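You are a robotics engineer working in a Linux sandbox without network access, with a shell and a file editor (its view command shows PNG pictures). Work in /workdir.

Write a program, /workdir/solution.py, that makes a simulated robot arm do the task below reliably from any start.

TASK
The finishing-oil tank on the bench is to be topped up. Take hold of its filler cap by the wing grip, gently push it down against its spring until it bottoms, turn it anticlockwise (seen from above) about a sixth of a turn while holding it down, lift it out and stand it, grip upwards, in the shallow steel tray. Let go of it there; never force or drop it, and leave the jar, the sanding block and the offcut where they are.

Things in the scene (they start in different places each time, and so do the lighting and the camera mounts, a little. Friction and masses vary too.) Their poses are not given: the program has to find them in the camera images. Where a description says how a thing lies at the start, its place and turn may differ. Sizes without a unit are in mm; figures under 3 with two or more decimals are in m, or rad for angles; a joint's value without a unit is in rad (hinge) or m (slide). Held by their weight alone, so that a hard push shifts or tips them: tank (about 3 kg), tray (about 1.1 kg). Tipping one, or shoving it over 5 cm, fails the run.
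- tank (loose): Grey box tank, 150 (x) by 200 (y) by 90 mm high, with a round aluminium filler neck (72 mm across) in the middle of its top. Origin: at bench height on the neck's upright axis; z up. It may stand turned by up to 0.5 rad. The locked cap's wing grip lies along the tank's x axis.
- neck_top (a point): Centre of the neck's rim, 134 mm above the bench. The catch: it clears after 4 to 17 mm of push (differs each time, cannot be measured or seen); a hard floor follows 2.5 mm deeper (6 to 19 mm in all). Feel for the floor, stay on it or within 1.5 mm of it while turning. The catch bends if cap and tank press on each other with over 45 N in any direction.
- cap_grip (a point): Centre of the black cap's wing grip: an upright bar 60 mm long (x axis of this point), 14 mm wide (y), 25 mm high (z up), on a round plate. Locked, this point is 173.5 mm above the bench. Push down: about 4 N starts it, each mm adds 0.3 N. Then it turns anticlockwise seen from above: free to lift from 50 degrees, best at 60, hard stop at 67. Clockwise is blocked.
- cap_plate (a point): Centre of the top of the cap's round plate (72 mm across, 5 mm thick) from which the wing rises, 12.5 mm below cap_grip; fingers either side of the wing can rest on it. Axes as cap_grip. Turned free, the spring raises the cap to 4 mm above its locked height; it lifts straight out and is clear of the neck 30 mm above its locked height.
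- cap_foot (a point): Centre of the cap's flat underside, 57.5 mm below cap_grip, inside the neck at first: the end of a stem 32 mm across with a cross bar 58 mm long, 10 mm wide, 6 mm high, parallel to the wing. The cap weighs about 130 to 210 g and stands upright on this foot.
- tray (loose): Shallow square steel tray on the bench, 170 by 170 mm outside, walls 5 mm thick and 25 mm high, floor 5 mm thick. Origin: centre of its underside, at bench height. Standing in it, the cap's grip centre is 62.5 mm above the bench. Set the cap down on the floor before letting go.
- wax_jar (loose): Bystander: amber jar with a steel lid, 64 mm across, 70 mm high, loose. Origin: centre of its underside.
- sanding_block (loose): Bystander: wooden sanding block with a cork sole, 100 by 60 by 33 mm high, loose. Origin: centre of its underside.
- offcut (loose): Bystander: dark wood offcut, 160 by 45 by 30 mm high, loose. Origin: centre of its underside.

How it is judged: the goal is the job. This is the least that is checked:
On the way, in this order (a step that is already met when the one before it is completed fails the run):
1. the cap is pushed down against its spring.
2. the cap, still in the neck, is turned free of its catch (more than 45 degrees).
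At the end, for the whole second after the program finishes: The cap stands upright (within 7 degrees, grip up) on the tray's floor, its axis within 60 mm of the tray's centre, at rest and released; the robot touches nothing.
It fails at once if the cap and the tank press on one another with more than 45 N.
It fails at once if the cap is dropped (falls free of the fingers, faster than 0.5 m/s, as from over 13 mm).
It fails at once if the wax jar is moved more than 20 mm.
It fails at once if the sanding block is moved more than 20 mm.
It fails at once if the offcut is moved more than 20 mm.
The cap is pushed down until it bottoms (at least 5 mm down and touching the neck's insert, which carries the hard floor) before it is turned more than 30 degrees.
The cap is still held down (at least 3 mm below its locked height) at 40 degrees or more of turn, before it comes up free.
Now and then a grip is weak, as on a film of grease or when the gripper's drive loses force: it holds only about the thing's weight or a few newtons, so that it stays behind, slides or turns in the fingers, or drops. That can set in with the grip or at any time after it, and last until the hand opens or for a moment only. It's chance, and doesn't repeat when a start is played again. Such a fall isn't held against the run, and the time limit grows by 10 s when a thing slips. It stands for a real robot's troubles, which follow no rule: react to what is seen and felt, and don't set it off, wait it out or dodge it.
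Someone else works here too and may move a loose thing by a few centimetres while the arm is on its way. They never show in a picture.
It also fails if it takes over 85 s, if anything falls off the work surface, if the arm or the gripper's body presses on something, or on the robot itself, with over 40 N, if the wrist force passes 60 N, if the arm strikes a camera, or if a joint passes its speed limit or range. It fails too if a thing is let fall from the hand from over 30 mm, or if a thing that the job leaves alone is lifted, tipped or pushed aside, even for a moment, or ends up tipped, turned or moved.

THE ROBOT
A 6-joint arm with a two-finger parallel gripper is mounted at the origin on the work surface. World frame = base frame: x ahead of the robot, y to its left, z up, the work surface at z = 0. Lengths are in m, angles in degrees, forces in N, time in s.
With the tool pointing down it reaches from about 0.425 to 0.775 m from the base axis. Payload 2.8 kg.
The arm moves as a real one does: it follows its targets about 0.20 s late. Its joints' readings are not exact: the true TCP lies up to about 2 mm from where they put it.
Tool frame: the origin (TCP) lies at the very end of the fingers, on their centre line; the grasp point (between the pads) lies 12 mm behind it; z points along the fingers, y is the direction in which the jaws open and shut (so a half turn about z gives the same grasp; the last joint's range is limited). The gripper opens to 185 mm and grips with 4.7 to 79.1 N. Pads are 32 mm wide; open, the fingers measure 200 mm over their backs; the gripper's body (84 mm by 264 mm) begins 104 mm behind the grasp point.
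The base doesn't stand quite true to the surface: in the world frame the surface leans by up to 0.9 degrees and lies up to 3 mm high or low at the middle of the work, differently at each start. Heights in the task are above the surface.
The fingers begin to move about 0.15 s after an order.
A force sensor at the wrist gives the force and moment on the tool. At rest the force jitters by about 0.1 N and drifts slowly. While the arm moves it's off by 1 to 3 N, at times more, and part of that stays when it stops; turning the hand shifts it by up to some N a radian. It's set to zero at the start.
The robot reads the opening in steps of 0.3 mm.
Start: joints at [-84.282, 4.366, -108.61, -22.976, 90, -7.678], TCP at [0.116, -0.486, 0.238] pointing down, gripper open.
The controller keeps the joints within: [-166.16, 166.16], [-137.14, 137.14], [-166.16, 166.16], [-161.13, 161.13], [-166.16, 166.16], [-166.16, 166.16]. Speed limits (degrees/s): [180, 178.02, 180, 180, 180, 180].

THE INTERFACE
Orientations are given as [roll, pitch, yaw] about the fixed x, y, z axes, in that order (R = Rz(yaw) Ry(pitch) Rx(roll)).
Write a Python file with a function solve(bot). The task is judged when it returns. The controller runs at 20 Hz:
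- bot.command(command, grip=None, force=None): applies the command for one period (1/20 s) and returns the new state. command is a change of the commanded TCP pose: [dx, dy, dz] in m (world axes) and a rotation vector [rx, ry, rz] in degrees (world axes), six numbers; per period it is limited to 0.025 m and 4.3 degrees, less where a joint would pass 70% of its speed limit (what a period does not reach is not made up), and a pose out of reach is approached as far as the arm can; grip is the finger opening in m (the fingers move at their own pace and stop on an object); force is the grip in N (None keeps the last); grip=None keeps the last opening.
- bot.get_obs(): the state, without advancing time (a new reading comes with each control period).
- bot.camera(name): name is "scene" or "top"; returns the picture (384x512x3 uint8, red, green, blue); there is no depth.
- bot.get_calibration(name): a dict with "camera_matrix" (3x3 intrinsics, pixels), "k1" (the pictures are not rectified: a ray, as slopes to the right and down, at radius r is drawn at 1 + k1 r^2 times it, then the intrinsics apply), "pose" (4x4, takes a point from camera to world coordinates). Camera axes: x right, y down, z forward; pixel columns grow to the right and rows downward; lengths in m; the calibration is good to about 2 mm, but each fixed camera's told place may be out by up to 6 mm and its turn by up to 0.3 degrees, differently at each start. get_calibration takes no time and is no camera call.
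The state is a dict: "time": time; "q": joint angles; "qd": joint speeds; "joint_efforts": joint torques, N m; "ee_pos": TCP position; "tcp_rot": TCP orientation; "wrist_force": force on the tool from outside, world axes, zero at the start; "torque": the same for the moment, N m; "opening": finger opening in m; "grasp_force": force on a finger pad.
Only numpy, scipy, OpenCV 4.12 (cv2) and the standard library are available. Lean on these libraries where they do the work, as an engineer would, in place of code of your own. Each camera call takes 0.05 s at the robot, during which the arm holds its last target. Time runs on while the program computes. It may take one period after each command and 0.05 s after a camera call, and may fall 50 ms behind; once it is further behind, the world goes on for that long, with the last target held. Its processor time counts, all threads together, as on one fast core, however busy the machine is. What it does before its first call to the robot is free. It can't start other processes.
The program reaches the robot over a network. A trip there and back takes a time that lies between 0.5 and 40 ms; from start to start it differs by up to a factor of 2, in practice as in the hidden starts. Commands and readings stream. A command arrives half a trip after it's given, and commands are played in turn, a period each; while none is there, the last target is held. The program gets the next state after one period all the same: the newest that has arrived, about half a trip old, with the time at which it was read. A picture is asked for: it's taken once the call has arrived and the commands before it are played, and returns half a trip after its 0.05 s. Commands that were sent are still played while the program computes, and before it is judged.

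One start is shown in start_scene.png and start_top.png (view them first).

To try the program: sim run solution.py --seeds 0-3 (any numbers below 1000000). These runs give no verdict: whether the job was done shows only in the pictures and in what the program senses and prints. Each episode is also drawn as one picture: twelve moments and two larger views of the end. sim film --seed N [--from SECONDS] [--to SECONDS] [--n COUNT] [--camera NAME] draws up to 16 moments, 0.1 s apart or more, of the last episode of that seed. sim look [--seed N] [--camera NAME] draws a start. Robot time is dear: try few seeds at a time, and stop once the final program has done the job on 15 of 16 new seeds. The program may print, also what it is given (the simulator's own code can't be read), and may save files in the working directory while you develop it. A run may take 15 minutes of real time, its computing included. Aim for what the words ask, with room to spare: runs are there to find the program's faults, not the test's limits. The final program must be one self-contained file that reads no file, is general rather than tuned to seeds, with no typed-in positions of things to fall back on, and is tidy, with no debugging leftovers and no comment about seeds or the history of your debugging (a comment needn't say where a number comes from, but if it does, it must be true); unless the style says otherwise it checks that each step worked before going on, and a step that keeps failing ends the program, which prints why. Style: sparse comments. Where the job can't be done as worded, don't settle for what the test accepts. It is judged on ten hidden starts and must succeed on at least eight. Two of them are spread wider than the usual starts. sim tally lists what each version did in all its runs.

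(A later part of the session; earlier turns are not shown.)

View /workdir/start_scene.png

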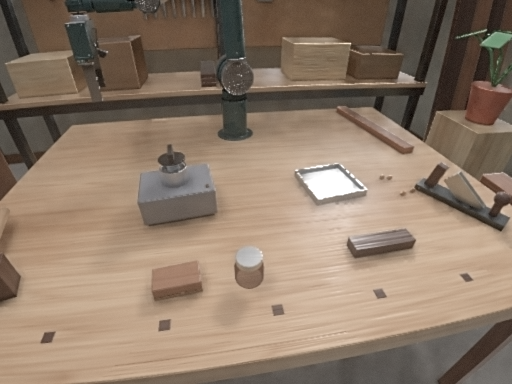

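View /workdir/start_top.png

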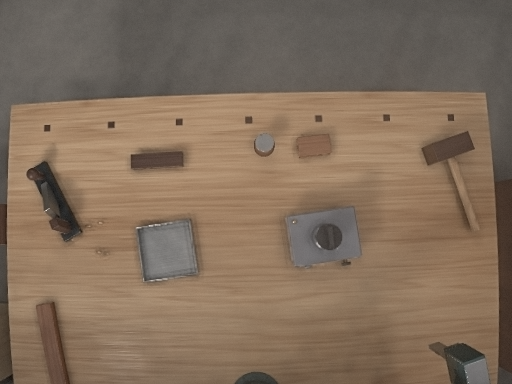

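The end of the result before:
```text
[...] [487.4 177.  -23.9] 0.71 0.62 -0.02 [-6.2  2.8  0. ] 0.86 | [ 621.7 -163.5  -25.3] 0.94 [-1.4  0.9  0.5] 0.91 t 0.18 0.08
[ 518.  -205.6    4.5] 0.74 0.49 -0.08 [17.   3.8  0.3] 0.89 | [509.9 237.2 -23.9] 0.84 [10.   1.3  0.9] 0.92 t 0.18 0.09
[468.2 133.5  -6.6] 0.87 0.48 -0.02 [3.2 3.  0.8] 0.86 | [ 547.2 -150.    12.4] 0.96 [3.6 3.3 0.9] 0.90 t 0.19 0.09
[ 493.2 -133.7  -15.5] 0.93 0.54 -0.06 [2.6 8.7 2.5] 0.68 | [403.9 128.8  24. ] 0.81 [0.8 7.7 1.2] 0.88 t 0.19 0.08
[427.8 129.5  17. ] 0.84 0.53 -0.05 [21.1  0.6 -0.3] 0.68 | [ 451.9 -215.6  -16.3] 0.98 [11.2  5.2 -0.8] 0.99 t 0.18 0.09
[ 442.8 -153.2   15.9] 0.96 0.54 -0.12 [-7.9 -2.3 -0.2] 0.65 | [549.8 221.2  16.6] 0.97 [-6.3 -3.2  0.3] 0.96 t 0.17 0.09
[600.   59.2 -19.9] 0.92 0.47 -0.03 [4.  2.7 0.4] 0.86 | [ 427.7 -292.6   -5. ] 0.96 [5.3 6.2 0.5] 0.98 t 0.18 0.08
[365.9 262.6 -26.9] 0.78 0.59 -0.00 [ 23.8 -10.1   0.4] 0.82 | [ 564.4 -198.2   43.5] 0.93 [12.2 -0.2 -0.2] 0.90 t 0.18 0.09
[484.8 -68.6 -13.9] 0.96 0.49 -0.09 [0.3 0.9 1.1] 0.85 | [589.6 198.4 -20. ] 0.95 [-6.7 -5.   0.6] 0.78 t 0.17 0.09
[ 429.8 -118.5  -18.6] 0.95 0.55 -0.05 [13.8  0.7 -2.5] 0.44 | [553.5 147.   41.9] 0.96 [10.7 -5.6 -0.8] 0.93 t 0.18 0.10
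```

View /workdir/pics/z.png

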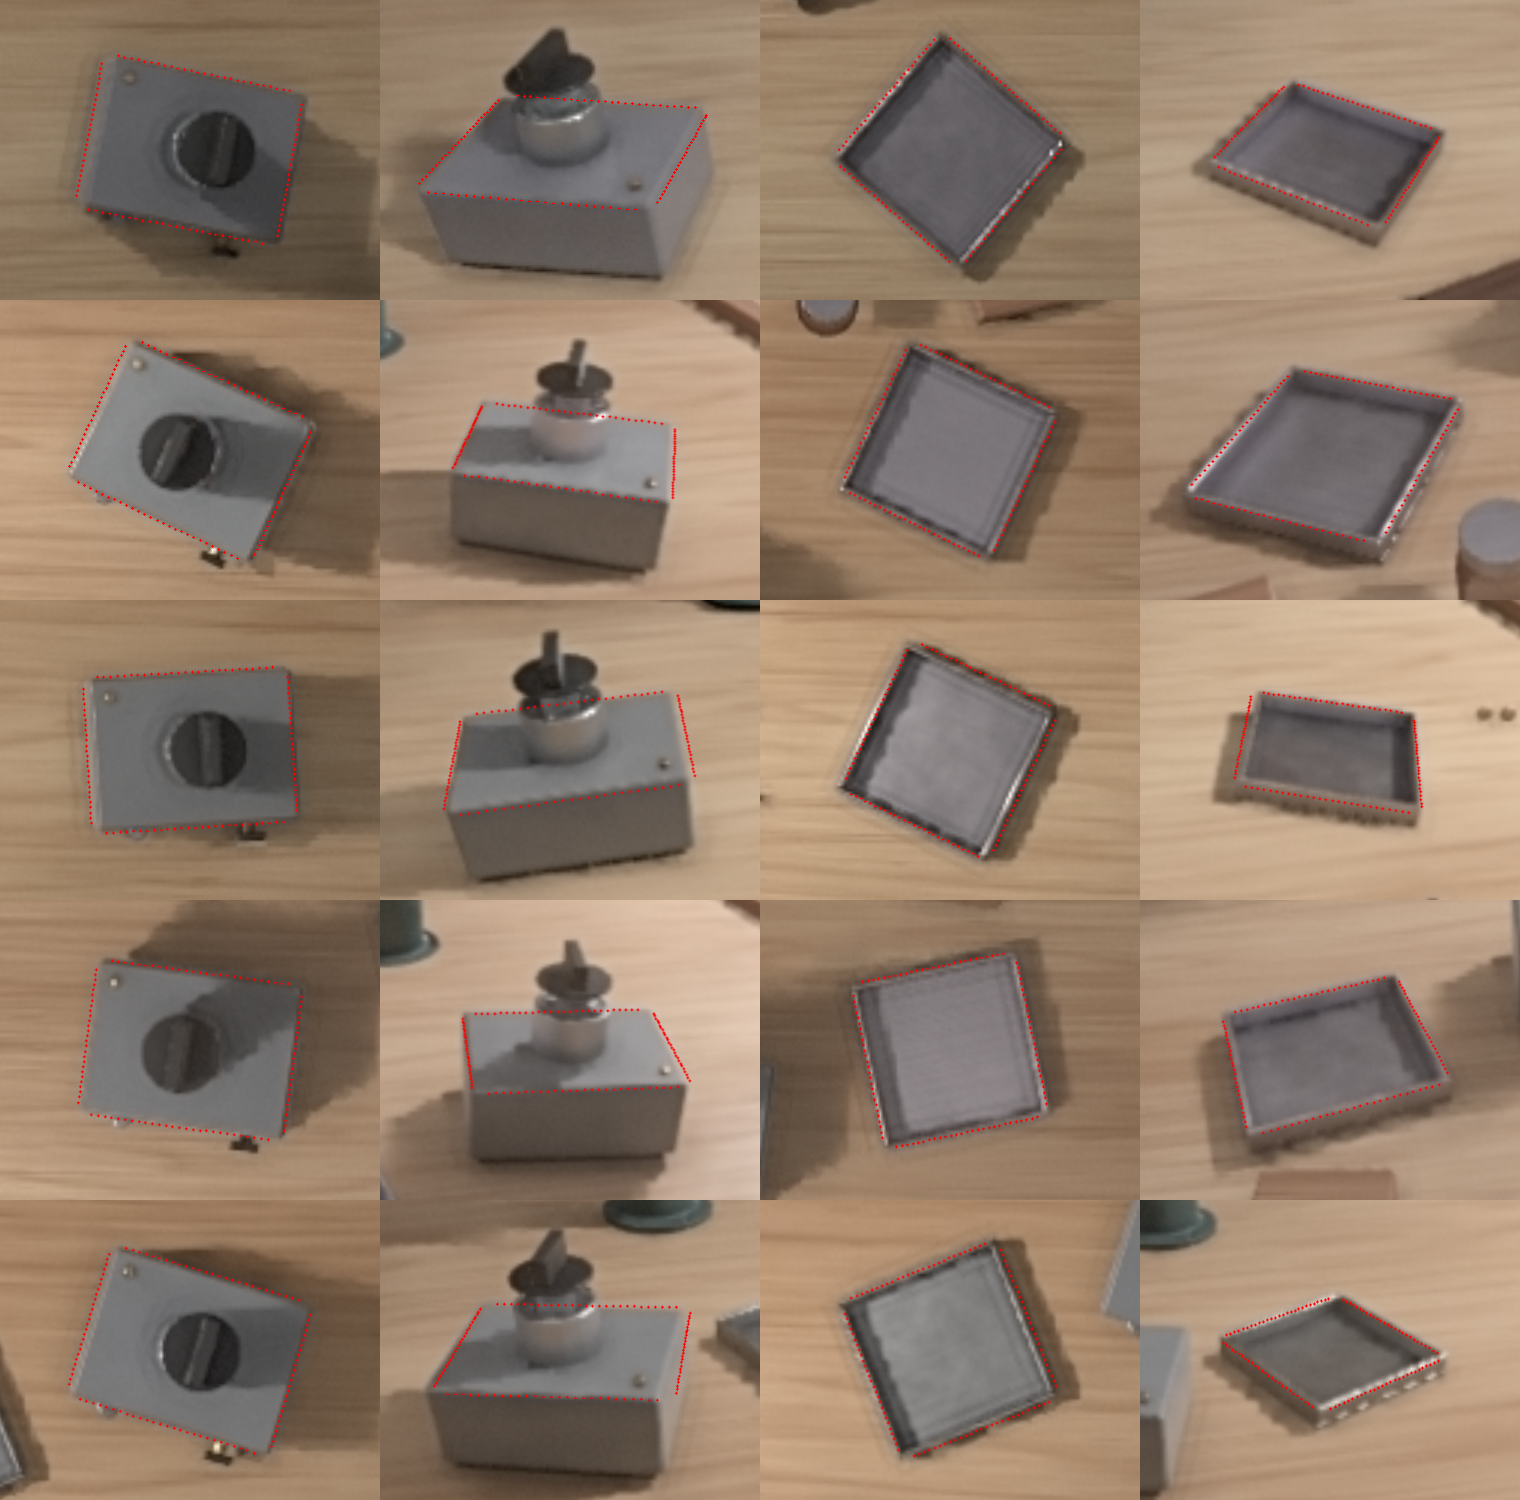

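```bash
cd /workdir; cat vis.py > exp1.py; cat >> exp1.py <<'E'

import pickle,time
np.set_printoptions(precision=2,suppress=True,linewidth=200)
def solve(bot):
    cal={n:bot.get_calibration(n) for n in("top","scene")}
    look=lambda n:View(np.mean([bot.camera(n) for _ in range(2)],0),cal[n])
    tank,tray=survey(look("top")); tank=tank[0]
    S=dict(o=bot.get_obs()); p=np.array(S['o']['ee_pos']); S['R']=Rotation.from_euler('xyz',S['o']['tcp_rot'],degrees=True)
    S['f0']=np.zeros(3); S['t0']=np.zeros(3)
    def step(d=(0,0,0),r=(0,0,0),g=None,f=None,log=None):
        o=S['o']=bot.command([*d,*r],g,f); p[:]+=d; S['R']=Rotation.from_rotvec(r,degrees=True)*S['R']
        if log: print(log,'%.2f'%o['time'],p*1000,(o['ee_pos']-p)*1000,'%.1f'%o['tcp_rot'][2],'F',o['wrist_force']-S['f0'],o['torque']-S['t0'],'%.1f %.1f'%(o['opening']*1000,o['grasp_force']))
        return o
    def move(t,yaw,T,g=None,log=None):
        n=int(T*20); d=np.array(t)-p; r=(Rotation.from_euler('xyz',[180,0,yaw],degrees=True)*S['R'].inv()).as_rotvec(degrees=True)
        u=np.linspace(0,1,n+1); u=np.diff(u*u*(3-2*u))
        for k in u: step(d*k,r*k,g,log=log)
        for _ in range(10): step(log=log)
    def tare(): S['f0']=np.array(S['o']['wrist_force']); S['t0']=np.array(S['o']['torque']); print('tare',S['f0'],S['t0'])
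    F=lambda:S['o']['wrist_force']-S['f0']
    move([0.45,-0.3,0.25],tank[2]-90,1.5,0.11)
    move([*tank[:2],0.22],tank[2]-90,1.5,0.11); step(log='hov')
    pics={n:bot.camera(n) for n in cal}
    tare(); move([*tank[:2],0.171],tank[2]-90,1.0,0.11,log='dn'); tare()
    ax=rot_z(tank[2])[:,0]
    for k in range(40): step(g=max(0.05,0.1-0.002*k),f=4.7,log='close')
    e=(S['o']['opening']-0.06)/2*np.sign(F()@ax); print('e',e)
    c=p+e*ax
    for k in range(10): step(g=0.1,log='open')
    move([*c[:2],0.2],tank[2]-90,.5); move([*c[:2],0.2],tank[2],1.5,0.05); move([*c[:2],0.171],tank[2],.6); tare()
    for k in range(35): step(g=max(0.005,0.05-0.002*k),f=4.7,log='close2')
    ay=rot_z(tank[2])[:,1]
    e=(S['o']['opening']-0.014)/2*np.sign(F()@ay); print('e',e)
    for k in range(8): step(g=0.03)
    move(p+e*ay,tank[2],.4,0.019); tare()
    while F()[2]<2.5 and p[2]>0.145: step((0,0,-0.0003),log='plate')
    for k in range(20): step(g=0.005,f=4.7 if k<10 else 30,log='grip')
    while F()[2]<15 and p[2]>0.13: step((0,0,-0.00015),log='push')
    for k in range(15): step(log='hold')
    for k in range(80):
        f=F(); step((f[0]*2e-5,f[1]*2e-5,(f[2]-16)*1e-5),(0,0,0.74),log='turn')
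        if np.linalg.norm(f)>32: return
    for k in range(8): step(log='hold')
    for k in range(90):
        f=F(); step((f[0]*2e-5,f[1]*2e-5,0.0007),log='lift' if k%2 else None)
        if f[2]<-12: return
    for k in range(10): step(log='hold')
    pics2={n:bot.camera(n) for n in cal}
    cv2.imwrite('/workdir/pics/e1.png',np.vstack([np.hstack(list(q.values())) for q in(pics,pics2)])[...,::-1])
E
sim run exp1.py --seeds 0 > e1.txt; wc e1.txt; cut -c1-150 e1.txt | head -230
```

```text
  235  4674 26394 e1.txt
seed 0: ran (22.22 s, 0.06 s of it while the program computed)
  peaks (forces smoothed over 0.04 s; joint_speed as a share of its limit): {'wrist_N': 32.9, 'joint_speed': 0.47}
  printed:
    hov 4.23 [502.64  61.98 220.  ] [-0.21 -1.18  0.75] -117.8 F [ 3.28 -1.93 -0.1 ] [-0.05 -0.11  0.  ] 110.1 0.0
    tare [ 3.28 -1.93 -0.1 ] [-0.05 -0.11  0.  ]
    dn 4.41 [502.64  61.98 219.64] [-0.06 -0.89  1.13] -117.8 F [-0.06  0.17 -0.03] [0.   0.01 0.  ] 110.1 0.0
    dn 4.46 [502.64  61.98 218.63] [-0.01 -0.82  2.16] -117.8 F [-0.08  0.06 -0.08] [0.   0.   0.01] 110.1 0.0
    dn 4.51 [502.64  61.98 217.02] [ 0.14 -0.77  3.79] -117.8 F [-0.13 -0.03 -0.17] [0.01 0.01 0.  ] 110.1 0.0
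    dn 4.56 [502.64  61.98 214.9 ] [ 0.57 -0.72  6.02] -117.7 F [-0.05  0.33 -0.2 ] [0.   0.03 0.  ] 110.1 0.0
    dn 4.61 [502.64  61.98 212.34] [ 1.39 -0.71  8.75] -117.7 F [-0.33  0.17  0.06] [0.01 0.02 0.01] 110.1 0.0
    dn 4.66 [502.64  61.98 209.42] [ 2.55 -0.71 11.77] -117.7 F [ 0.2  -0.17  0.87] [-0.01 -0.01  0.  ] 110.1 0.0
    dn 4.71 [502.64  61.98 206.19] [ 3.06 -0.68 13.88] -117.7 F [ 0.13 -0.18  1.22] [-0.   -0.03  0.  ] 110.1 0.0
    dn 4.76 [502.64  61.98 202.75] [ 2.73 -0.67 14.84] -117.7 F [-0.03 -0.24  0.61] [ 0.01 -0.01  0.  ] 110.1 0.0
    dn 4.81 [502.64  61.98 199.16] [ 2.03 -0.66 15.11] -117.7 F [-0.2  -0.35  0.17] [0.01 0.01 0.01] 110.1 0.0
    dn 4.86 [502.64  61.98 195.5 ] [ 1.42 -0.65 15.19] -117.7 F [ 0.05 -0.29 -0.01] [-0.  0. -0.] 110.1 0.0
    dn 4.91 [502.64  61.98 191.84] [ 0.99 -0.61 15.2 ] -117.7 F [ 0.32 -0.08  0.16] [-0.    0.01  0.  ] 110.1 0.0
    dn 4.96 [502.64  61.98 188.25] [ 0.72 -0.61 15.14] -117.7 F [-0.03  0.04  0.29] [-0.    0.    0.01] 110.1 0.0
    dn 5.01 [502.64  61.98 184.81] [ 0.55 -0.63 14.93] -117.7 F [ 0.31 -0.21  0.1 ] [0.01 0.01 0.01] 110.1 0.0
    dn 5.06 [502.64  61.98 181.58] [ 0.42 -0.63 14.48] -117.7 F [-0.02 -0.3  -0.24] [-0.01  0.    0.  ] 110.1 0.0
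    dn 5.11 [502.64  61.98 178.66] [ 0.32 -0.6  13.81] -117.7 F [-0.57 -0.05 -0.28] [0.   0.01 0.01] 110.1 0.0
    dn 5.16 [502.64  61.98 176.1 ] [ 0.21 -0.64 12.83] -117.7 F [-0.75 -0.34 -0.69] [-0.02  0.01  0.01] 110.1 0.0
    dn 5.21 [502.64  61.98 173.98] [ 0.12 -0.63 11.6 ] -117.7 F [ 0.06 -0.4  -0.3 ] [ 0.01 -0.    0.01] 110.1 0.0
    dn 5.26 [502.64  61.98 172.37] [ 0.02 -0.61 10.07] -117.7 F [ 0.09 -0.32  0.07] [-0.   -0.01  0.01] 110.1 0.0
    dn 5.31 [502.64  61.98 171.36] [-0.03 -0.63  8.32] -117.7 F [ 0.22 -0.25 -0.63] [-0.   -0.01  0.01] 110.1 0.0
    dn 5.36 [502.64  61.98 171.  ] [-0.09 -0.63  6.26] -117.7 F [-0.09  0.18  0.1 ] [-0.01  0.    0.  ] 110.1 0.0
    dn 5.41 [502.64  61.98 171.  ] [-0.14 -0.62  4.32] -117.7 F [-0.24  0.36 -0.51] [ 0.  0. -0.] 110.1 0.0
    dn 5.46 [502.64  61.98 171.  ] [-0.2  -0.62  2.88] -117.7 F [-0.28 -0.15 -0.15] [-0. -0. -0.] 110.1 0.0
    dn 5.51 [502.64  61.98 171.  ] [-0.17 -0.62  1.99] -117.7 F [-0.13 -0.11 -0.08] [-0.01  0.    0.01] 110.1 0.0
    dn 5.56 [502.64  61.98 171.  ] [-0.06 -0.63  1.56] -117.7 F [0.08 0.06 0.09] [-0. -0.  0.] 110.1 0.0
    dn 5.61 [502.64  61.98 171.  ] [ 0.06 -0.62  1.39] -117.7 F [0.01 0.17 0.13] [-0.01 -0.   -0.01] 110.1 0.0
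    dn 5.66 [502.64  61.98 171.  ] [ 0.14 -0.62  1.3 ] -117.7 F [0.08 0.1  0.08] [-0.    0.    0.01] 110.1 0.0
    dn 5.71 [502.64  61.98 171.  ] [ 0.19 -0.61  1.26] -117.7 F [ 0.   -0.05  0.18] [-0.  0. -0.] 110.1 0.0
    dn 5.76 [502.64  61.98 171.  ] [ 0.19 -0.63  1.21] -117.7 F [ 0.03 -0.01  0.09] [ 0. -0. -0.] 110.1 0.0
    dn 5.81 [502.64  61.98 171.  ] [ 0.19 -0.61  1.14] -117.7 F [0.02 0.25 0.05] [0.   0.   0.01] 110.1 0.0
    dn 5.86 [502.64  61.98 171.  ] [ 0.18 -0.63  1.09] -117.7 F [-0.    0.15  0.12] [0.   0.01 0.01] 110.1 0.0
    tare [ 3.27 -1.77  0.01] [-0.05 -0.1   0.01]
    close 5.91 [502.64  61.98 171.  ] [ 0.16 -0.6   1.04] -117.7 F [ 0.   -0.18 -0.06] [-0.01 -0.01  0.  ] 110.1 0.0
    close 5.96 [502.64  61.98 171.  ] [ 0.1  -0.48  0.95] -117.7 F [-0.05 -0.01 -0.17] [-0.02  0.   -0.01] 110.1 0.0
    close 6.01 [502.64  61.98 171.  ] [ 0.1  -0.48  0.92] -117.7 F [-0.07 -0.03 -0.01] [ 0.    0.   -0.01] 110.1 0.0
    close 6.06 [502.64  61.98 171.  ] [ 0.09 -0.5   0.9 ] -117.7 F [ 0.07 -0.07 -0.06] [-0.01 -0.01 -0.01] 107.0 0.0
    close 6.11 [502.64  61.98 171.  ] [ 0.08 -0.5   0.88] -117.7 F [-0.03 -0.13  0.03] [-0.    0.01  0.  ] 101.4 0.0
    close 6.16 [502.64  61.98 171.  ] [ 0.08 -0.49  0.89] -117.7 F [-0.01 -0.04 -0.04] [-0.   -0.01 -0.  ] 98.0 0.0
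    close 6.21 [502.64  61.98 171.  ] [ 0.09 -0.49  0.88] -117.7 F [-0.05 -0.09 -0.13] [-0.01 -0.01 -0.01] 95.5 0.0
    close 6.26 [502.64  61.98 171.  ] [ 0.06 -0.5   0.84] -117.7 F [-0.   -0.06 -0.09] [ 0.    0.01 -0.  ] 93.3 0.0
    close 6.31 [502.64  61.98 171.  ] [ 0.06 -0.47  0.85] -117.7 F [-0.07 -0.09 -0.17] [-0.01 -0.    0.  ] 91.4 0.0
    close 6.36 [502.64  61.98 171.  ] [ 0.06 -0.48  0.83] -117.7 F [ 0.01 -0.08 -0.14] [ 0. -0.  0.] 89.2 0.0
    close 6.41 [502.64  61.98 171.  ] [ 0.06 -0.49  0.82] -117.7 F [ 0.07 -0.02 -0.1 ] [-0.01 -0.02 -0.01] 87.4 0.0
    close 6.46 [502.64  61.98 171.  ] [ 0.05 -0.49  0.82] -117.7 F [ 0.   -0.12 -0.14] [-0.01 -0.01  0.01] 85.5 0.0
    close 6.51 [502.64  61.98 171.  ] [ 0.05 -0.47  0.82] -117.7 F [-0.08 -0.12 -0.06] [-0.   -0.01  0.  ] 83.3 0.0
    close 6.56 [502.64  61.98 171.  ] [ 0.07 -0.5   0.84] -117.7 F [ 0.03 -0.16 -0.17] [-0.   -0.01 -0.01] 81.4 0.0
    close 6.61 [502.64  61.98 171.  ] [ 0.06 -0.49  0.84] -117.7 F [ 0.06  0.05 -0.17] [-0.01 -0.01 -0.01] 79.2 0.0
    close 6.66 [502.64  61.98 171.  ] [ 0.05 -0.49  0.82] -117.7 F [-0.04  0.01 -0.01] [-0. -0. -0.] 77.4 0.0
    close 6.71 [502.64  61.98 171.  ] [ 0.05 -0.49  0.82] -117.7 F [-0.13 -0.05 -0.18] [-0.01  0.    0.  ] 75.2 0.0
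    close 6.76 [502.64  61.98 171.  ] [ 0.07 -0.47  0.84] -117.7 F [ 0.   -0.06  0.03] [-0.   -0.01 -0.  ] 73.3 0.0
    close 6.81 [502.64  61.98 171.  ] [ 0.03 -0.48  0.8 ] -117.7 F [ 0.08 -0.17 -0.09] [ 0.   -0.01 -0.  ] 71.4 0.0
    close 6.86 [502.64  61.98 171.  ] [ 0.02 -0.5   0.77] -117.7 F [-0.15 -0.08 -0.07] [-0. -0. -0.] 69.3 0.0
    close 6.91 [502.64  61.98 171.  ] [ 0.04 -0.49  0.8 ] -117.7 F [-0.1  -0.   -0.11] [ 0.   -0.01  0.  ] 67.4 0.0
    close 6.96 [502.64  61.98 171.  ] [ 0.06 -0.5   0.83] -117.7 F [-0.01 -0.02 -0.12] [-0.  0.  0.] 65.2 0.0
    close 7.01 [502.64  61.98 171.  ] [ 0.06 -0.39  0.85] -117.7 F [-1.45  0.71  1.12] [ 0.19  0.41 -0.02] 63.3 0.9
    close 7.06 [502.64  61.98 171.  ] [ 0.04 -0.37  0.79] -117.7 F [-1.55  0.59  0.96] [ 0.19  0.41 -0.01] 61.5 0.9
    close 7.11 [502.64  61.98 171.  ] [ 0.04 -0.39  0.82] -117.7 F [-2.33  1.1   1.51] [ 0.27  0.58 -0.02] 59.9 4.7
    close 7.16 [502.64  61.98 171.  ] [ 0.05 -0.36  0.82] -117.7 F [-2.2   1.06  1.63] [ 0.27  0.6  -0.03] 59.9 4.7
    close 7.21 [502.64  61.98 171.  ] [ 0.05 -0.36  0.82] -117.7 F [-2.34  0.93  1.61] [ 0.28  0.62 -0.02] 59.9 4.7
    close 7.26 [502.64  61.98 171.  ] [ 0.05 -0.37  0.82] -117.7 F [-2.32  0.94  1.59] [ 0.29  0.61 -0.02] 59.9 4.7
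    close 7.31 [502.64  61.98 171.  ] [ 0.04 -0.37  0.81] -117.7 F [-2.13  0.99  1.52] [ 0.27  0.61 -0.03] 59.9 4.7
    close 7.36 [502.64  61.98 171.  ] [ 0.02 -0.33  0.8 ] -117.7 F [-2.17  0.94  1.51] [ 0.28  0.61 -0.02] 59.9 4.7
    close 7.41 [502.64  61.98 171.  ] [ 0.02 -0.37  0.81] -117.7 F [-2.34  0.91  1.63] [ 0.28  0.61 -0.03] 59.9 4.7
    close 7.46 [502.64  61.98 171.  ] [ 0.03 -0.36  0.82] -117.7 F [-2.32  1.    1.67] [ 0.28  0.61 -0.02] 59.9 4.7
    close 7.51 [502.64  61.98 171.  ] [ 0.05 -0.34  0.83] -117.7 F [-2.29  1.08  1.51] [ 0.28  0.62 -0.02] 59.9 4.7
    close 7.56 [502.64  61.98 171.  ] [ 0.04 -0.37  0.82] -117.7 F [-2.17  0.9   1.6 ] [ 0.26  0.62 -0.03] 59.9 4.7
    close 7.61 [502.64  61.98 171.  ] [ 0.03 -0.35  0.8 ] -117.7 F [-2.2   1.    1.59] [ 0.27  0.62 -0.02] 59.9 4.7
    close 7.66 [502.64  61.98 171.  ] [ 0.02 -0.35  0.8 ] -117.7 F [-2.18  1.09  1.54] [ 0.28  0.6  -0.02] 59.9 4.7
    close 7.71 [502.64  61.98 171.  ] [ 0.04 -0.36  0.81] -117.7 F [-2.28  0.95  1.63] [ 0.28  0.61 -0.02] 59.9 4.7
    close 7.76 [502.64  61.98 171.  ] [ 0.04 -0.36  0.81] -117.7 F [-2.19  1.05  1.51] [ 0.28  0.62 -0.02] 59.9 4.7
    close 7.81 [502.64  61.98 171.  ] [ 0.03 -0.35  0.8 ] -117.7 F [-2.19  0.9   1.52] [ 0.28  0.61 -0.02] 59.9 4.7
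    close 7.86 [502.64  61.98 171.  ] [ 0.03 -0.37  0.81] -117.7 F [-2.27  0.92  1.58] [ 0.27  0.61 -0.02] 59.9 4.7
    e 4.799999999999943e-05
    open 7.91 [502.64  61.98 171.  ] [ 0.05 -0.34  0.83] -117.7 F [-2.24  0.92  1.54] [ 0.28  0.62 -0.02] 59.9 4.7
    open 7.96 [502.64  61.98 171.  ] [ 0.03 -0.36  0.81] -117.7 F [-2.25  0.95  1.62] [ 0.28  0.61 -0.02] 59.9 4.7
    open 8.01 [502.64  61.98 171.  ] [ 0.04 -0.36  0.82] -117.7 F [-2.23  0.98  1.66] [ 0.28  0.61 -0.02] 59.9 4.7
    open 8.06 [502.64  61.98 171.  ] [ 0.06 -0.38  0.83] -117.7 F [-0.07  0.15 -0.21] [ 0.01  0.   -0.  ] 63.0 0.0
    open 8.11 [502.64  61.98 171.  ] [ 0.05 -0.38  0.81] -117.7 F [ 0.05  0.12 -0.08] [ 0.02  0.01 -0.01] 70.2 0.0
    open 8.16 [502.64  61.98 171.  ] [ 0.03 -0.39  0.79] -117.7 F [-0.02 -0.01 -0.01] [-0.    0.01  0.  ] 78.9 0.0
    open 8.21 [502.64  61.98 171.  ] [ 0.04 -0.4   0.82] -117.7 F [-0.01 -0.03  0.09] [-0. -0. -0.] 88.0 0.0
    open 8.26 [502.64  61.98 171.  ] [ 0.05 -0.39  0.82] -117.7 F [ 0.23 -0.06  0.  ] [-0.01 -0.01  0.  ] 95.5 0.0
    open 8.31 [502.64  61.98 171.  ] [ 0.05 -0.4   0.82] -117.7 F [-0.01 -0.09  0.01] [-0. -0. -0.] 98.6 0.0
    open 8.36 [502.64  61.98 171.  ] [ 0.04 -0.4   0.81] -117.7 F [ 0.03 -0.14 -0.06] [-0.01 -0.   -0.  ] 99.5 0.0
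    tare [-4.5  -0.74  0.05] [-0.    0.14  0.04]
    close2 12.51 [502.68  61.96 171.  ] [ 0.13 -0.39  1.08] -28.6 F [ 0.22  0.09 -0.05] [-0.01  0.   -0.02] 49.9 0.0
    close2 12.56 [502.68  61.96 171.  ] [ 0.12 -0.38  1.03] -28.6 F [ 0.16 -0.03  0.03] [-0.01  0.   -0.02] 49.9 0.0
    close2 12.61 [502.68  61.96 171.  ] [ 0.09 -0.38  0.96] -28.6 F [ 0.2  -0.08  0.06] [-0.02 -0.01 -0.02] 49.9 0.0
    close2 12.66 [502.68  61.96 171.  ] [ 0.08 -0.37  0.93] -28.6 F [0.38 0.   0.24] [-0.01  0.01 -0.01] 49.9 0.0
    close2 12.71 [502.68  61.96 171.  ] [ 0.06 -0.36  0.89] -28.6 F [ 0.29 -0.07  0.06] [-0.02  0.   -0.01] 49.0 0.0
    close2 12.76 [502.68  61.96 171.  ] [ 0.07 -0.38  0.9 ] -28.6 F [ 0.2  -0.11  0.14] [-0.   -0.01 -0.02] 47.1 0.0
    close2 12.81 [502.68  61.96 171.  ] [ 0.04 -0.39  0.85] -28.6 F [0.4  0.19 0.06] [-0.01 -0.01 -0.01] 45.2 0.0
    close2 12.86 [502.68  61.96 171.  ] [ 0.05 -0.39  0.86] -28.6 F [ 0.22 -0.08 -0.03] [-0.02 -0.   -0.02] 43.4 0.0
    close2 12.91 [502.68  61.96 171.  ] [ 0.06 -0.36  0.86] -28.6 F [ 0.22 -0.13  0.03] [-0.01  0.   -0.01] 41.2 0.0
    close2 12.96 [502.68  61.96 171.  ] [ 0.03 -0.37  0.82] -28.6 F [ 0.36 -0.08  0.12] [-0.01 -0.01 -0.02] 39.3 0.0
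    close2 13.01 [502.68  61.96 171.  ] [ 0.06 -0.36  0.85] -28.6 F [ 0.37 -0.16  0.12] [-0.01  0.    0.  ] 37.4 0.0
    close2 13.06 [502.68  61.96 171.  ] [ 0.02 -0.38  0.81] -28.6 F [ 0.26 -0.11 -0.02] [-0.01 -0.01 -0.02] 35.3 0.0
    close2 13.11 [502.68  61.96 171.  ] [ 0.04 -0.4   0.81] -28.6 F [ 0.31 -0.04  0.  ] [-0.01 -0.   -0.01] 33.4 0.0
    close2 13.16 [502.68  61.96 171.  ] [ 0.04 -0.37  0.84] -28.6 F [ 0.24 -0.15  0.09] [-0.   -0.   -0.02] 31.2 0.0
    close2 13.21 [502.68  61.96 171.  ] [ 0.05 -0.37  0.85] -28.6 F [ 0.31 -0.09  0.07] [-0.02 -0.01 -0.01] 29.3 0.0
    close2 13.26 [502.68  61.96 171.  ] [ 0.01 -0.39  0.8 ] -28.6 F [ 0.4  -0.12  0.05] [-0.02 -0.01 -0.01] 27.5 0.0
    close2 13.31 [502.68  61.96 171.  ] [ 0.05 -0.4   0.84] -28.6 F [-0.47 -0.7   1.15] [-0.19  0.22 -0.01] 25.3 0.5
    close2 13.36 [502.68  61.96 171.  ] [ 0.04 -0.4   0.83] -28.6 F [-0.83 -0.77  1.27] [-0.21  0.26 -0.01] 23.4 0.6
    close2 13.41 [502.68  61.96 171.  ] [ 0.02 -0.4   0.82] -28.6 F [-0.94 -1.    1.31] [-0.21  0.31 -0.  ] 21.2 0.6
    close2 13.46 [502.68  61.96 171.  ] [ 0.01 -0.4   0.79] -28.6 F [-1.13 -0.82  1.24] [-0.22  0.33 -0.01] 19.3 0.7
    close2 13.51 [502.68  61.96 171.  ] [ 0.01 -0.39  0.8 ] -28.6 F [-1.29 -0.76  1.39] [-0.19  0.39 -0.  ] 17.5 0.7
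    close2 13.56 [502.68  61.96 171.  ] [-0.   -0.38  0.79] -28.6 F [-1.51 -0.81  1.22] [-0.19  0.43 -0.01] 15.3 0.7
    close2 13.61 [502.68  61.96 171.  ] [ 0.02 -0.42  0.82] -28.6 F [-1.96 -0.66  2.  ] [-0.21  0.59 -0.03] 15.0 4.7
    close2 13.66 [502.68  61.96 171.  ] [ 0.01 -0.39  0.81] -28.6 F [-1.79 -0.86  1.97] [-0.19  0.59 -0.02] 15.0 4.7
    close2 13.71 [502.68  61.96 171.  ] [ 0.03 -0.39  0.8 ] -28.6 F [-1.92 -0.83  2.03] [-0.2   0.59 -0.02] 15.0 4.7
    close2 13.76 [502.68  61.96 171.  ] [ 0.03 -0.39  0.83] -28.6 F [-1.96 -0.75  1.92] [-0.18  0.57 -0.02] 15.0 4.7
    close2 13.81 [502.68  61.96 171.  ] [ 0.05 -0.41  0.85] -28.6 F [-2.09 -0.73  1.94] [-0.19  0.57 -0.03] 15.0 4.7
    close2 13.86 [502.68  61.96 171.  ] [ 0.04 -0.4   0.82] -28.6 F [-2.03 -0.84  1.88] [-0.19  0.58 -0.02] 15.0 4.7
    close2 13.91 [502.68  61.96 171.  ] [ 0.01 -0.39  0.81] -28.6 F [-1.93 -0.75  2.06] [-0.18  0.57 -0.03] 15.0 4.7
    close2 13.96 [502.68  61.96 171.  ] [ 0.01 -0.38  0.81] -28.6 F [-2.07 -0.75  2.09] [-0.17  0.58 -0.03] 15.0 4.7
    close2 14.01 [502.68  61.96 171.  ] [ 0.03 -0.39  0.82] -28.6 F [-2.01 -0.7   1.96] [-0.18  0.59 -0.02] 15.0 4.7
    close2 14.06 [502.68  61.96 171.  ] [ 0.02 -0.4   0.81] -28.6 F [-1.95 -0.74  1.97] [-0.18  0.57 -0.02] 15.0 4.7
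    close2 14.11 [502.68  61.96 171.  ] [ 0.03 -0.41  0.82] -28.6 F [-1.95 -0.7   1.98] [-0.18  0.57 -0.02] 15.0 4.7
    close2 14.16 [502.68  61.96 171.  ] [ 0.03 -0.39  0.83] -28.6 F [-1.86 -0.8   1.95] [-0.19  0.57 -0.02] 15.0 4.7
    close2 14.21 [502.68  61.96 171.  ] [ 0.05 -0.41  0.84] -28.6 F [-1.93 -0.78  2.07] [-0.2   0.57 -0.03] 15.0 4.7
    e -0.0004879999999999997
    tare [-5.5  -1.67  1.03] [-0.18  0.43  0.03]
    plate 15.56 [502.46  61.53 170.7 ] [-0.15 -0.49  0.67] -28.6 F [-0.03 -0.07 -0.  ] [ 0.01  0.01 -0.01] 19.0 0.5
    plate 15.61 [502.46  61.53 170.4 ] [-0.14 -0.48  0.97] -28.6 F [-0.29  0.02 -0.38] [ 0.03  0.05 -0.  ] 19.0 0.5
    plate 15.66 [502.46  61.53 170.1 ] [-0.04 -0.49  1.34] -28.6 F [ 0.29  0.17 -1.5 ] [0.04 0.01 0.  ] 19.0 0.5
    plate 15.71 [502.46  61.53 169.8 ] [-0.06 -0.49  1.58] -28.6 F [-0.01  0.26 -0.35] [ 0.03  0.05 -0.01] 19.0 0.6
    plate 15.76 [502.46  61.53 169.5 ] [ 0.   -0.48  1.88] -28.6 F [ 0.03  0.27 -0.2 ] [0.03 0.09 0.01] 19.0 0.6
    plate 15.81 [502.46  61.53 169.2 ] [ 0.04 -0.48  2.18] -28.6 F [-0.34  0.11 -0.19] [ 0.05  0.11 -0.  ] 19.0 0.6
    plate 15.86 [502.46  61.53 168.9 ] [ 0.1  -0.49  2.48] -28.6 F [-0.4   0.27 -0.28] [ 0.04  0.12 -0.01] 19.0 0.6
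    plate 15.91 [502.46  61.53 168.6 ] [ 0.17 -0.47  2.7 ] -28.6 F [-0.1   0.27 -0.09] [-0.02  0.04  0.01] 19.0 0.6
    plate 15.96 [502.46  61.53 168.3 ] [ 0.29 -0.53  2.78] -28.6 F [ 0.27 -0.07  0.26] [-0.08 -0.03  0.  ] 19.0 0.6
    plate 16.01 [502.46  61.53 168.  ] [ 0.35 -0.51  2.76] -28.6 F [ 0.43 -0.18  0.56] [-0.11 -0.09  0.02] 19.0 0.7
    plate 16.06 [502.46  61.53 167.7 ] [ 0.37 -0.51  2.69] -28.6 F [ 0.86 -0.47  0.4 ] [-0.13 -0.13  0.01] 19.0 0.7
    plate 16.11 [502.46  61.53 167.4 ] [ 0.34 -0.5   2.55] -28.6 F [ 0.7  -0.45  0.4 ] [-0.15 -0.14  0.01] 19.0 0.7
    plate 16.16 [502.46  61.53 167.1 ] [ 0.29 -0.55  2.42] -28.6 F [ 0.71 -0.36  0.34] [-0.15 -0.15  0.01] 19.0 0.7
    plate 16.21 [502.46  61.53 166.8 ] [ 0.21 -0.52  2.29] -28.6 F [ 0.7  -0.62  0.25] [-0.16 -0.15  0.01] 19.0 0.7
    plate 16.26 [502.46  61.53 166.5 ] [ 0.17 -0.52  2.19] -28.6 F [ 0.76 -0.46  0.39] [-0.15 -0.14  0.01] 19.0 0.7
    plate 16.31 [502.46  61.53 166.2 ] [ 0.14 -0.52  2.15] -28.6 F [ 0.6  -0.71  0.47] [-0.15 -0.15 -0.  ] 19.0 0.7
    plate 16.36 [502.46  61.53 165.9 ] [ 0.1  -0.51  2.1 ] -28.6 F [ 0.68 -0.54  0.5 ] [-0.15 -0.13  0.  ] 19.0 0.7
    plate 16.41 [502.46  61.53 165.6 ] [ 0.08 -0.53  2.07] -28.6 F [ 0.41 -0.58  0.55] [-0.14 -0.12  0.  ] 19.0 0.7
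    plate 16.46 [502.46  61.53 165.3 ] [ 0.07 -0.51  2.04] -28.6 F [ 0.62 -0.6   0.57] [-0.15 -0.12  0.01] 19.0 0.7
    plate 16.51 [502.46  61.53 165.  ] [ 0.08 -0.51  2.05] -28.6 F [ 0.68 -0.32  0.47] [-0.14 -0.13  0.01] 19.0 0.7
    plate 16.56 [502.46  61.53 164.7 ] [ 0.07 -0.51  2.04] -28.6 F [ 0.57 -0.55  0.4 ] [-0.14 -0.12 -0.01] 19.0 0.7
    plate 16.61 [502.46  61.53 164.4 ] [ 0.07 -0.53  2.02] -28.6 F [ 0.67 -0.13  0.35] [-0.12 -0.11  0.  ] 19.0 0.7
    plate 16.66 [502.46  61.53 164.1 ] [ 0.05 -0.66  1.98] -28.6 F [ 0.47 -0.29  0.41] [-0.13 -0.1   0.  ] 19.0 0.7
    plate 16.71 [502.46  61.53 163.8 ] [ 0.04 -0.7   1.98] -28.6 F [ 0.59 -0.11  0.35] [-0.11 -0.12  0.01] 19.0 0.6
    plate 16.76 [502.46  61.53 163.5 ] [ 0.04 -0.74  1.97] -28.6 F [ 0.51 -0.13  0.27] [-0.11 -0.13 -0.  ] 19.0 0.6
    plate 16.81 [502.46  61.53 163.2 ] [ 0.05 -0.72  1.98] -28.6 F [ 0.54 -0.17  0.29] [-0.12 -0.12  0.01] 19.0 0.6
    plate 16.86 [502.46  61.53 162.9 ] [ 0.05 -0.74  1.98] -28.6 F [ 0.72 -0.43  0.44] [-0.12 -0.12  0.01] 19.0 0.7
    plate 16.91 [502.46  61.53 162.6 ] [ 0.11 -0.75  2.03] -28.6 F [-0.13 -0.73  2.63] [-0.19  0.13  0.01] 19.0 1.9
    grip 16.96 [502.46  61.53 162.6 ] [ 0.26 -0.73  1.93] -28.6 F [-0.85 -0.59  3.47] [-0.16  0.3  -0.01] 19.0 2.2
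    grip 17.01 [502.46  61.53 162.6 ] [ 0.31 -0.72  1.76] -28.6 F [-0.82 -0.56  3.66] [-0.14  0.34  0.01] 19.0 2.2
    grip 17.06 [502.46  61.53 162.6 ] [ 0.27 -0.74  1.52] -28.6 F [-0.84 -0.41  3.8 ] [-0.14  0.32 -0.01] 19.0 2.2
    grip 17.11 [502.46  61.53 162.6 ] [ 0.19 -0.77  1.29] -28.6 F [-1.05 -1.48  4.32] [-0.4   0.33  0.03] 15.9 3.3
    grip 17.16 [502.46  61.53 162.6 ] [ 0.18 -0.78  1.15] -28.6 F [-1.44 -2.08  4.66] [-0.68  0.45  0.07] 15.3 6.0
    grip 17.21 [502.46  61.53 162.6 ] [ 0.18 -0.79  1.1 ] -28.6 F [-1.42 -2.14  4.49] [-0.67  0.49  0.06] 15.3 6.0
    grip 17.26 [502.46  61.53 162.6 ] [ 0.21 -0.78  1.11] -28.6 F [-1.54 -2.21  4.69] [-0.68  0.51  0.06] 15.3 6.1
    grip 17.31 [502.46  61.53 162.6 ] [ 0.2  -0.81  1.07] -28.6 F [-1.75 -2.32  4.66] [-0.7   0.53  0.07] 15.3 6.1
    grip 17.36 [502.46  61.53 162.6 ] [ 0.22 -0.78  1.1 ] -28.6 F [-1.76 -2.39  4.75] [-0.69  0.55  0.07] 15.3 6.1
    grip 17.41 [502.46  61.53 162.6 ] [ 0.22 -0.8   1.09] -28.6 F [-1.55 -2.28  4.64] [-0.69  0.53  0.06] 15.3 6.1
    grip 17.46 [502.46  61.53 162.6 ] [ 0.08 -1.21  0.96] -28.6 F [-4.11 -4.08  5.3 ] [-1.24  1.18  0.15] 14.7 29.7
    grip 17.51 [502.46  61.53 162.6 ] [ 0.02 -1.23  0.89] -28.6 F [-3.06 -4.32  4.75] [-1.2   0.95  0.15] 14.7 29.5
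    grip 17.56 [502.46  61.53 162.6 ] [ 0.01 -1.26  0.89] -28.6 F [-3.1  -4.22  4.8 ] [-1.18  0.93  0.15] 14.7 29.5
    grip 17.61 [502.46  61.53 162.6 ] [ 0.02 -1.25  0.89] -28.6 F [-3.14 -3.96  4.87] [-1.18  0.93  0.15] 14.7 29.5
    grip 17.66 [502.46  61.53 162.6 ] [-0.   -1.26  0.87] -28.6 F [-3.06 -4.08  4.8 ] [-1.18  0.93  0.14] 14.7 29.5
    grip 17.71 [502.46  61.53 162.6 ] [ 0.02 -1.26  0.89] -28.6 F [-3.1  -4.23  4.74] [-1.18  0.94  0.15] 14.7 29.5
    grip 17.76 [502.46  61.53 162.6 ] [ 0.   -1.27  0.87] -28.6 F [-3.07 -4.12  4.88] [-1.18  0.94  0.16] 14.7 29.5
    grip 17.81 [502.46  61.53 162.6 ] [ 0.01 -1.27  0.87] -28.6 F [-3.06 -4.05  4.71] [-1.18  0.94  0.15] 14.7 29.5
    grip 17.86 [502.46  61.53 162.6 ] [ 0.03 -1.26  0.88] -28.6 F [-2.98 -4.04  4.67] [-1.18  0.94  0.15] 14.7 29.5
    grip 17.91 [502.46  61.53 162.6 ] [-0.   -1.25  0.86] -28.6 F [-3.12 -4.11  4.75] [-1.19  0.94  0.16] 14.7 29.5
    push 17.96 [502.46  61.53 162.45] [ 0.02 -1.25  1.02] -28.6 F [-2.98 -4.2   4.68] [-1.17  0.94  0.15] 14.7 29.5
    push 18.01 [502.46  61.53 162.3 ] [-0.01 -1.24  1.15] -28.6 F [-3.04 -4.15  4.9 ] [-1.19  0.93  0.16] 14.7 29.5
    push 18.06 [502.46  61.53 162.15] [-0.01 -1.26  1.31] -28.6 F [-2.99 -4.17  4.68] [-1.17  0.94  0.15] 14.7 29.5
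    push 18.11 [502.46  61.53 162.  ] [ 0.01 -1.27  1.47] -28.6 F [-3.03 -4.08  4.8 ] [-1.17  0.94  0.15] 14.7 29.5
    push 18.16 [502.46  61.53 161.85] [ 0.05 -1.27  1.55] -28.6 F [-3.65 -4.14  5.48] [-1.18  1.15  0.14] 14.7 29.6
    push 18.21 [502.46  61.53 161.7 ] [ 0.03 -1.26  1.52] -28.6 F [-3.45 -4.16  5.02] [-1.19  0.97  0.14] 14.7 29.5
    push 18.26 [502.46  61.53 161.55] [ 0.01 -1.25  1.48] -28.6 F [-3.04 -4.19  5.2 ] [-1.19  0.93  0.14] 14.7 29.5
    push 18.31 [502.46  61.53 161.4 ] [ 0.   -1.24  1.48] -28.6 F [-3.06 -4.26  5.4 ] [-1.19  0.95  0.14] 14.7 29.5
    push 18.36 [502.46  61.53 161.25] [ 0.01 -1.25  1.49] -28.6 F [-3.15 -4.12  5.46] [-1.18  0.98  0.13] 14.7 29.5
    push 18.41 [502.46  61.53 161.1 ] [ 0.   -1.25  1.5 ] -28.6 F [-3.13 -4.16  5.49] [-1.2   0.99  0.14] 14.7 29.5
    push 18.46 [502.46  61.53 160.95] [ 0.01 -1.26  1.51] -28.6 F [-3.25 -4.12  5.49] [-1.18  1.    0.13] 14.7 29.5
    push 18.51 [502.46  61.53 160.8 ] [-0.   -1.25  1.5 ] -28.6 F [-3.29 -3.99  5.65] [-1.17  1.    0.14] 14.7 29.5
    push 18.56 [502.46  61.53 160.65] [ 0.01 -1.25  1.52] -28.6 F [-3.47 -4.06  5.8 ] [-1.18  1.02  0.14] 14.7 29.5
    push 18.61 [502.46  61.53 160.5 ] [ 0.02 -1.26  1.53] -28.6 F [-3.43 -4.05  5.73] [-1.17  1.03  0.14] 14.7 29.5
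    push 18.66 [502.46  61.53 160.35] [ 0.03 -1.25  1.55] -28.6 F [-3.25 -3.96  5.53] [-1.18  1.05  0.13] 14.7 29.5
    push 18.71 [502.46  61.53 160.2 ] [ 0.01 -1.24  1.52] -28.6 F [-3.42 -3.84  5.89] [-1.16  1.06  0.13] 14.7 29.6
    push 18.76 [502.46  61.53 160.05] [ 0.01 -1.23  1.54] -28.6 F [-3.57 -3.88  5.91] [-1.16  1.07  0.13] 14.7 29.6
    push 18.81 [502.46  61.53 159.9 ] [ 0.01 -1.26  1.52] -28.6 F [-3.45 -3.76  6.03] [-1.16  1.1   0.14] 14.7 29.6
    push 18.86 [502.46  61.53 159.75] [ 0.01 -1.25  1.53] -28.6 F [-3.57 -3.73  6.01] [-1.16  1.1   0.14] 14.7 29.6
    push 18.91 [502.46  61.53 159.6 ] [ 0.01 -1.23  1.54] -28.6 F [-3.44 -3.97  6.01] [-1.16  1.11  0.14] 14.7 29.6
    push 18.96 [502.46  61.53 159.45] [ 0.01 -1.25  1.54] -28.6 F [-3.6  -3.96  6.15] [-1.15  1.12  0.14] 14.7 29.6
    push 19.01 [502.46  61.53 159.3 ] [-0.   -1.26  1.52] -28.6 F [-3.75 -4.    5.99] [-1.15  1.14  0.13] 14.7 29.6
    push 19.06 [502.46  61.53 159.15] [ 0.05 -1.27  1.58] -28.6 F [-3.81 -4.02  6.36] [-1.16  1.14  0.13] 14.7 29.6
    push 19.11 [502.46  61.53 159.  ] [ 0.01 -1.23  1.55] -28.6 F [-3.77 -4.03  6.4 ] [-1.14  1.17  0.14] 14.7 29.6
    push 19.16 [502.46  61.53 158.85] [ 0.02 -1.23  1.56] -28.6 F [-3.9  -3.89  6.43] [-1.15  1.19  0.14] 14.7 29.6
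    push 19.21 [502.46  61.53 158.7 ] [ 0.   -1.24  1.56] -28.6 F [-3.97 -3.83  6.42] [-1.14  1.2   0.13] 14.7 29.6
    push 19.26 [502.46  61.53 158.55] [ 0.03 -1.25  1.58] -28.6 F [-4.08 -3.75  6.46] [-1.14  1.22  0.13] 14.7 29.6
    push 19.31 [502.46  61.53 158.4 ] [ 0.02 -1.25  1.58] -28.6 F [-4.09 -3.81  6.51] [-1.14  1.24  0.14] 14.7 29.6
    push 19.36 [502.46  61.53 158.25] [ 0.02 -1.26  1.58] -28.6 F [-4.33 -3.88  6.28] [-1.13  1.25  0.14] 14.7 29.6
    push 19.41 [502.46  61.53 158.1 ] [ 0.02 -1.26  1.58] -28.6 F [-4.41 -3.85  7.  ] [-1.14  1.3   0.13] 14.7 29.6
    push 19.46 [502.46  61.53 157.95] [ 0.07 -1.27  1.66] -28.6 F [-5.59 -4.05  9.04] [-1.21  1.64  0.13] 14.7 29.8
    push 19.51 [502.46  61.53 157.8 ] [ 0.13 -1.26  1.79] -28.6 F [-6.65 -4.31 10.47] [-1.24  1.96  0.12] 14.7 30.0
    push 19.56 [502.46  61.53 157.65] [ 0.17 -1.28  1.9 ] -28.6 F [-7.61 -4.39 12.04] [-1.28  2.27  0.13] 14.7 30.2
    push 19.61 [502.46  61.53 157.5 ] [ 0.21 -1.27  2.  ] -28.6 F [-8.79 -4.39 13.42] [-1.32  2.58  0.12] 14.7 30.5
    push 19.66 [502.46  61.53 157.35] [ 0.24 -1.28  2.11] -28.6 F [-10.08  -4.46  15.18] [-1.36  2.91  0.11] 14.7 30.7
    hold 19.71 [502.46  61.53 157.35] [ 0.3  -1.27  2.1 ] -28.6 F [-11.26  -4.85  16.89] [-1.42  3.23  0.1 ] 14.7 30.9
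    hold 19.76 [502.46  61.53 157.35] [ 0.35 -1.3   2.1 ] -28.6 F [-12.26  -4.99  18.12] [-1.45  3.53  0.11] 14.7 31.2
    hold 19.81 [502.46  61.53 157.35] [ 0.39 -1.28  2.1 ] -28.6 F [-12.84  -5.15  19.08] [-1.5   3.74  0.1 ] 14.7 31.3
    hold 19.86 [502.46  61.53 157.35] [ 0.4  -1.29  2.09] -28.6 F [-13.33  -5.27  19.74] [-1.53  3.84  0.1 ] 14.7 31.4
    hold 19.91 [502.46  61.53 157.35] [ 0.41 -1.3   2.08] -28.6 F [-13.66  -5.31  19.91] [-1.53  3.92  0.11] 14.7 31.5
    hold 19.96 [502.46  61.53 157.35] [ 0.42 -1.31  2.09] -28.6 F [-13.82  -5.26  20.25] [-1.53  3.96  0.1 ] 14.7 31.5
    hold 20.01 [502.46  61.53 157.35] [ 0.4  -1.26  2.06] -28.6 F [-14.03  -5.27  20.14] [-1.54  4.    0.09] 14.7 31.6
    hold 20.06 [502.46  61.53 157.35] [ 0.41 -1.3   2.07] -28.6 F [-13.85  -5.39  20.35] [-1.53  4.01  0.1 ] 14.7 31.6
    hold 20.11 [502.46  61.53 157.35] [ 0.41 -1.29  2.07] -28.6 F [-13.91  -5.38  20.35] [-1.53  4.01  0.1 ] 14.7 31.6
    hold 20.16 [502.46  61.53 157.35] [ 0.43 -1.29  2.09] -28.6 F [-13.87  -5.28  20.24] [-1.54  4.    0.1 ] 14.7 31.6
    hold 20.21 [502.46  61.53 157.35] [ 0.41 -1.28  2.06] -28.6 F [-13.97  -5.26  20.26] [-1.56  4.01  0.1 ] 14.7 31.6
    hold 20.26 [502.46  61.53 157.35] [ 0.41 -1.29  2.07] -28.6 F [-13.93  -5.23  20.38] [-1.56  4.02  0.1 ] 14.7 31.6
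    hold 20.31 [502.46  61.53 157.35] [ 0.41 -1.27  2.07] -28.6 F [-14.07  -5.2   20.34] [-1.55  4.01  0.09] 14.7 31.6
    hold 20.36 [502.46  61.53 157.35] [ 0.4  -1.28  2.06] -28.6 F [-14.03  -5.18  20.39] [-1.54  4.01  0.1 ] 14.7 31.6
    hold 20.41 [502.46  61.53 157.35] [ 0.42 -1.29  2.06] -28.6 F [-14.11  -5.17  20.41] [-1.54  4.03  0.1 ] 14.7 31.6
    turn 20.46 [502.17  61.43 157.39] [ 0.72 -1.19  2.05] -28.6 F [-13.98  -5.32  20.35] [-1.54  4.02  0.09] 14.7 31.6
    turn 20.51 [501.9   61.32 157.44] [ 0.98 -1.08  1.99] -28.6 F [-14.04  -5.34  20.55] [-1.56  4.01  0.09] 14.7 31.6
    turn 20.56 [501.61  61.21 157.48] [ 1.2  -1.06  1.9 ] -28.4 F [-13.84  -5.16  21.48] [-1.49  3.96  0.04] 14.7 32.0
    turn 20.61 [501.34  61.11 157.54] [ 1.43 -0.99  1.78] -28.0 F [-13.82  -5.2   21.47] [-1.5   3.97 -0.03] 14.7 32.4
    turn 20.66 [501.06  61.01 157.59] [ 1.64 -0.96  1.65] -27.5 F [-14.04  -5.06  22.56] [-1.33  3.96 -0.1 ] 14.4 32.6
    turn 20.71 [500.78  60.91 157.66] [ 1.85 -0.96  1.49] -26.9 F [-14.08  -4.43  23.62] [-1.21  3.89 -0.14] 14.4 32.4
    turn 20.76 [500.5   60.82 157.73] [ 2.04 -0.98  1.3 ] -26.3 F [-14.95  -5.26  25.28] [-1.4   3.99 -0.14] 14.4 32.4
```

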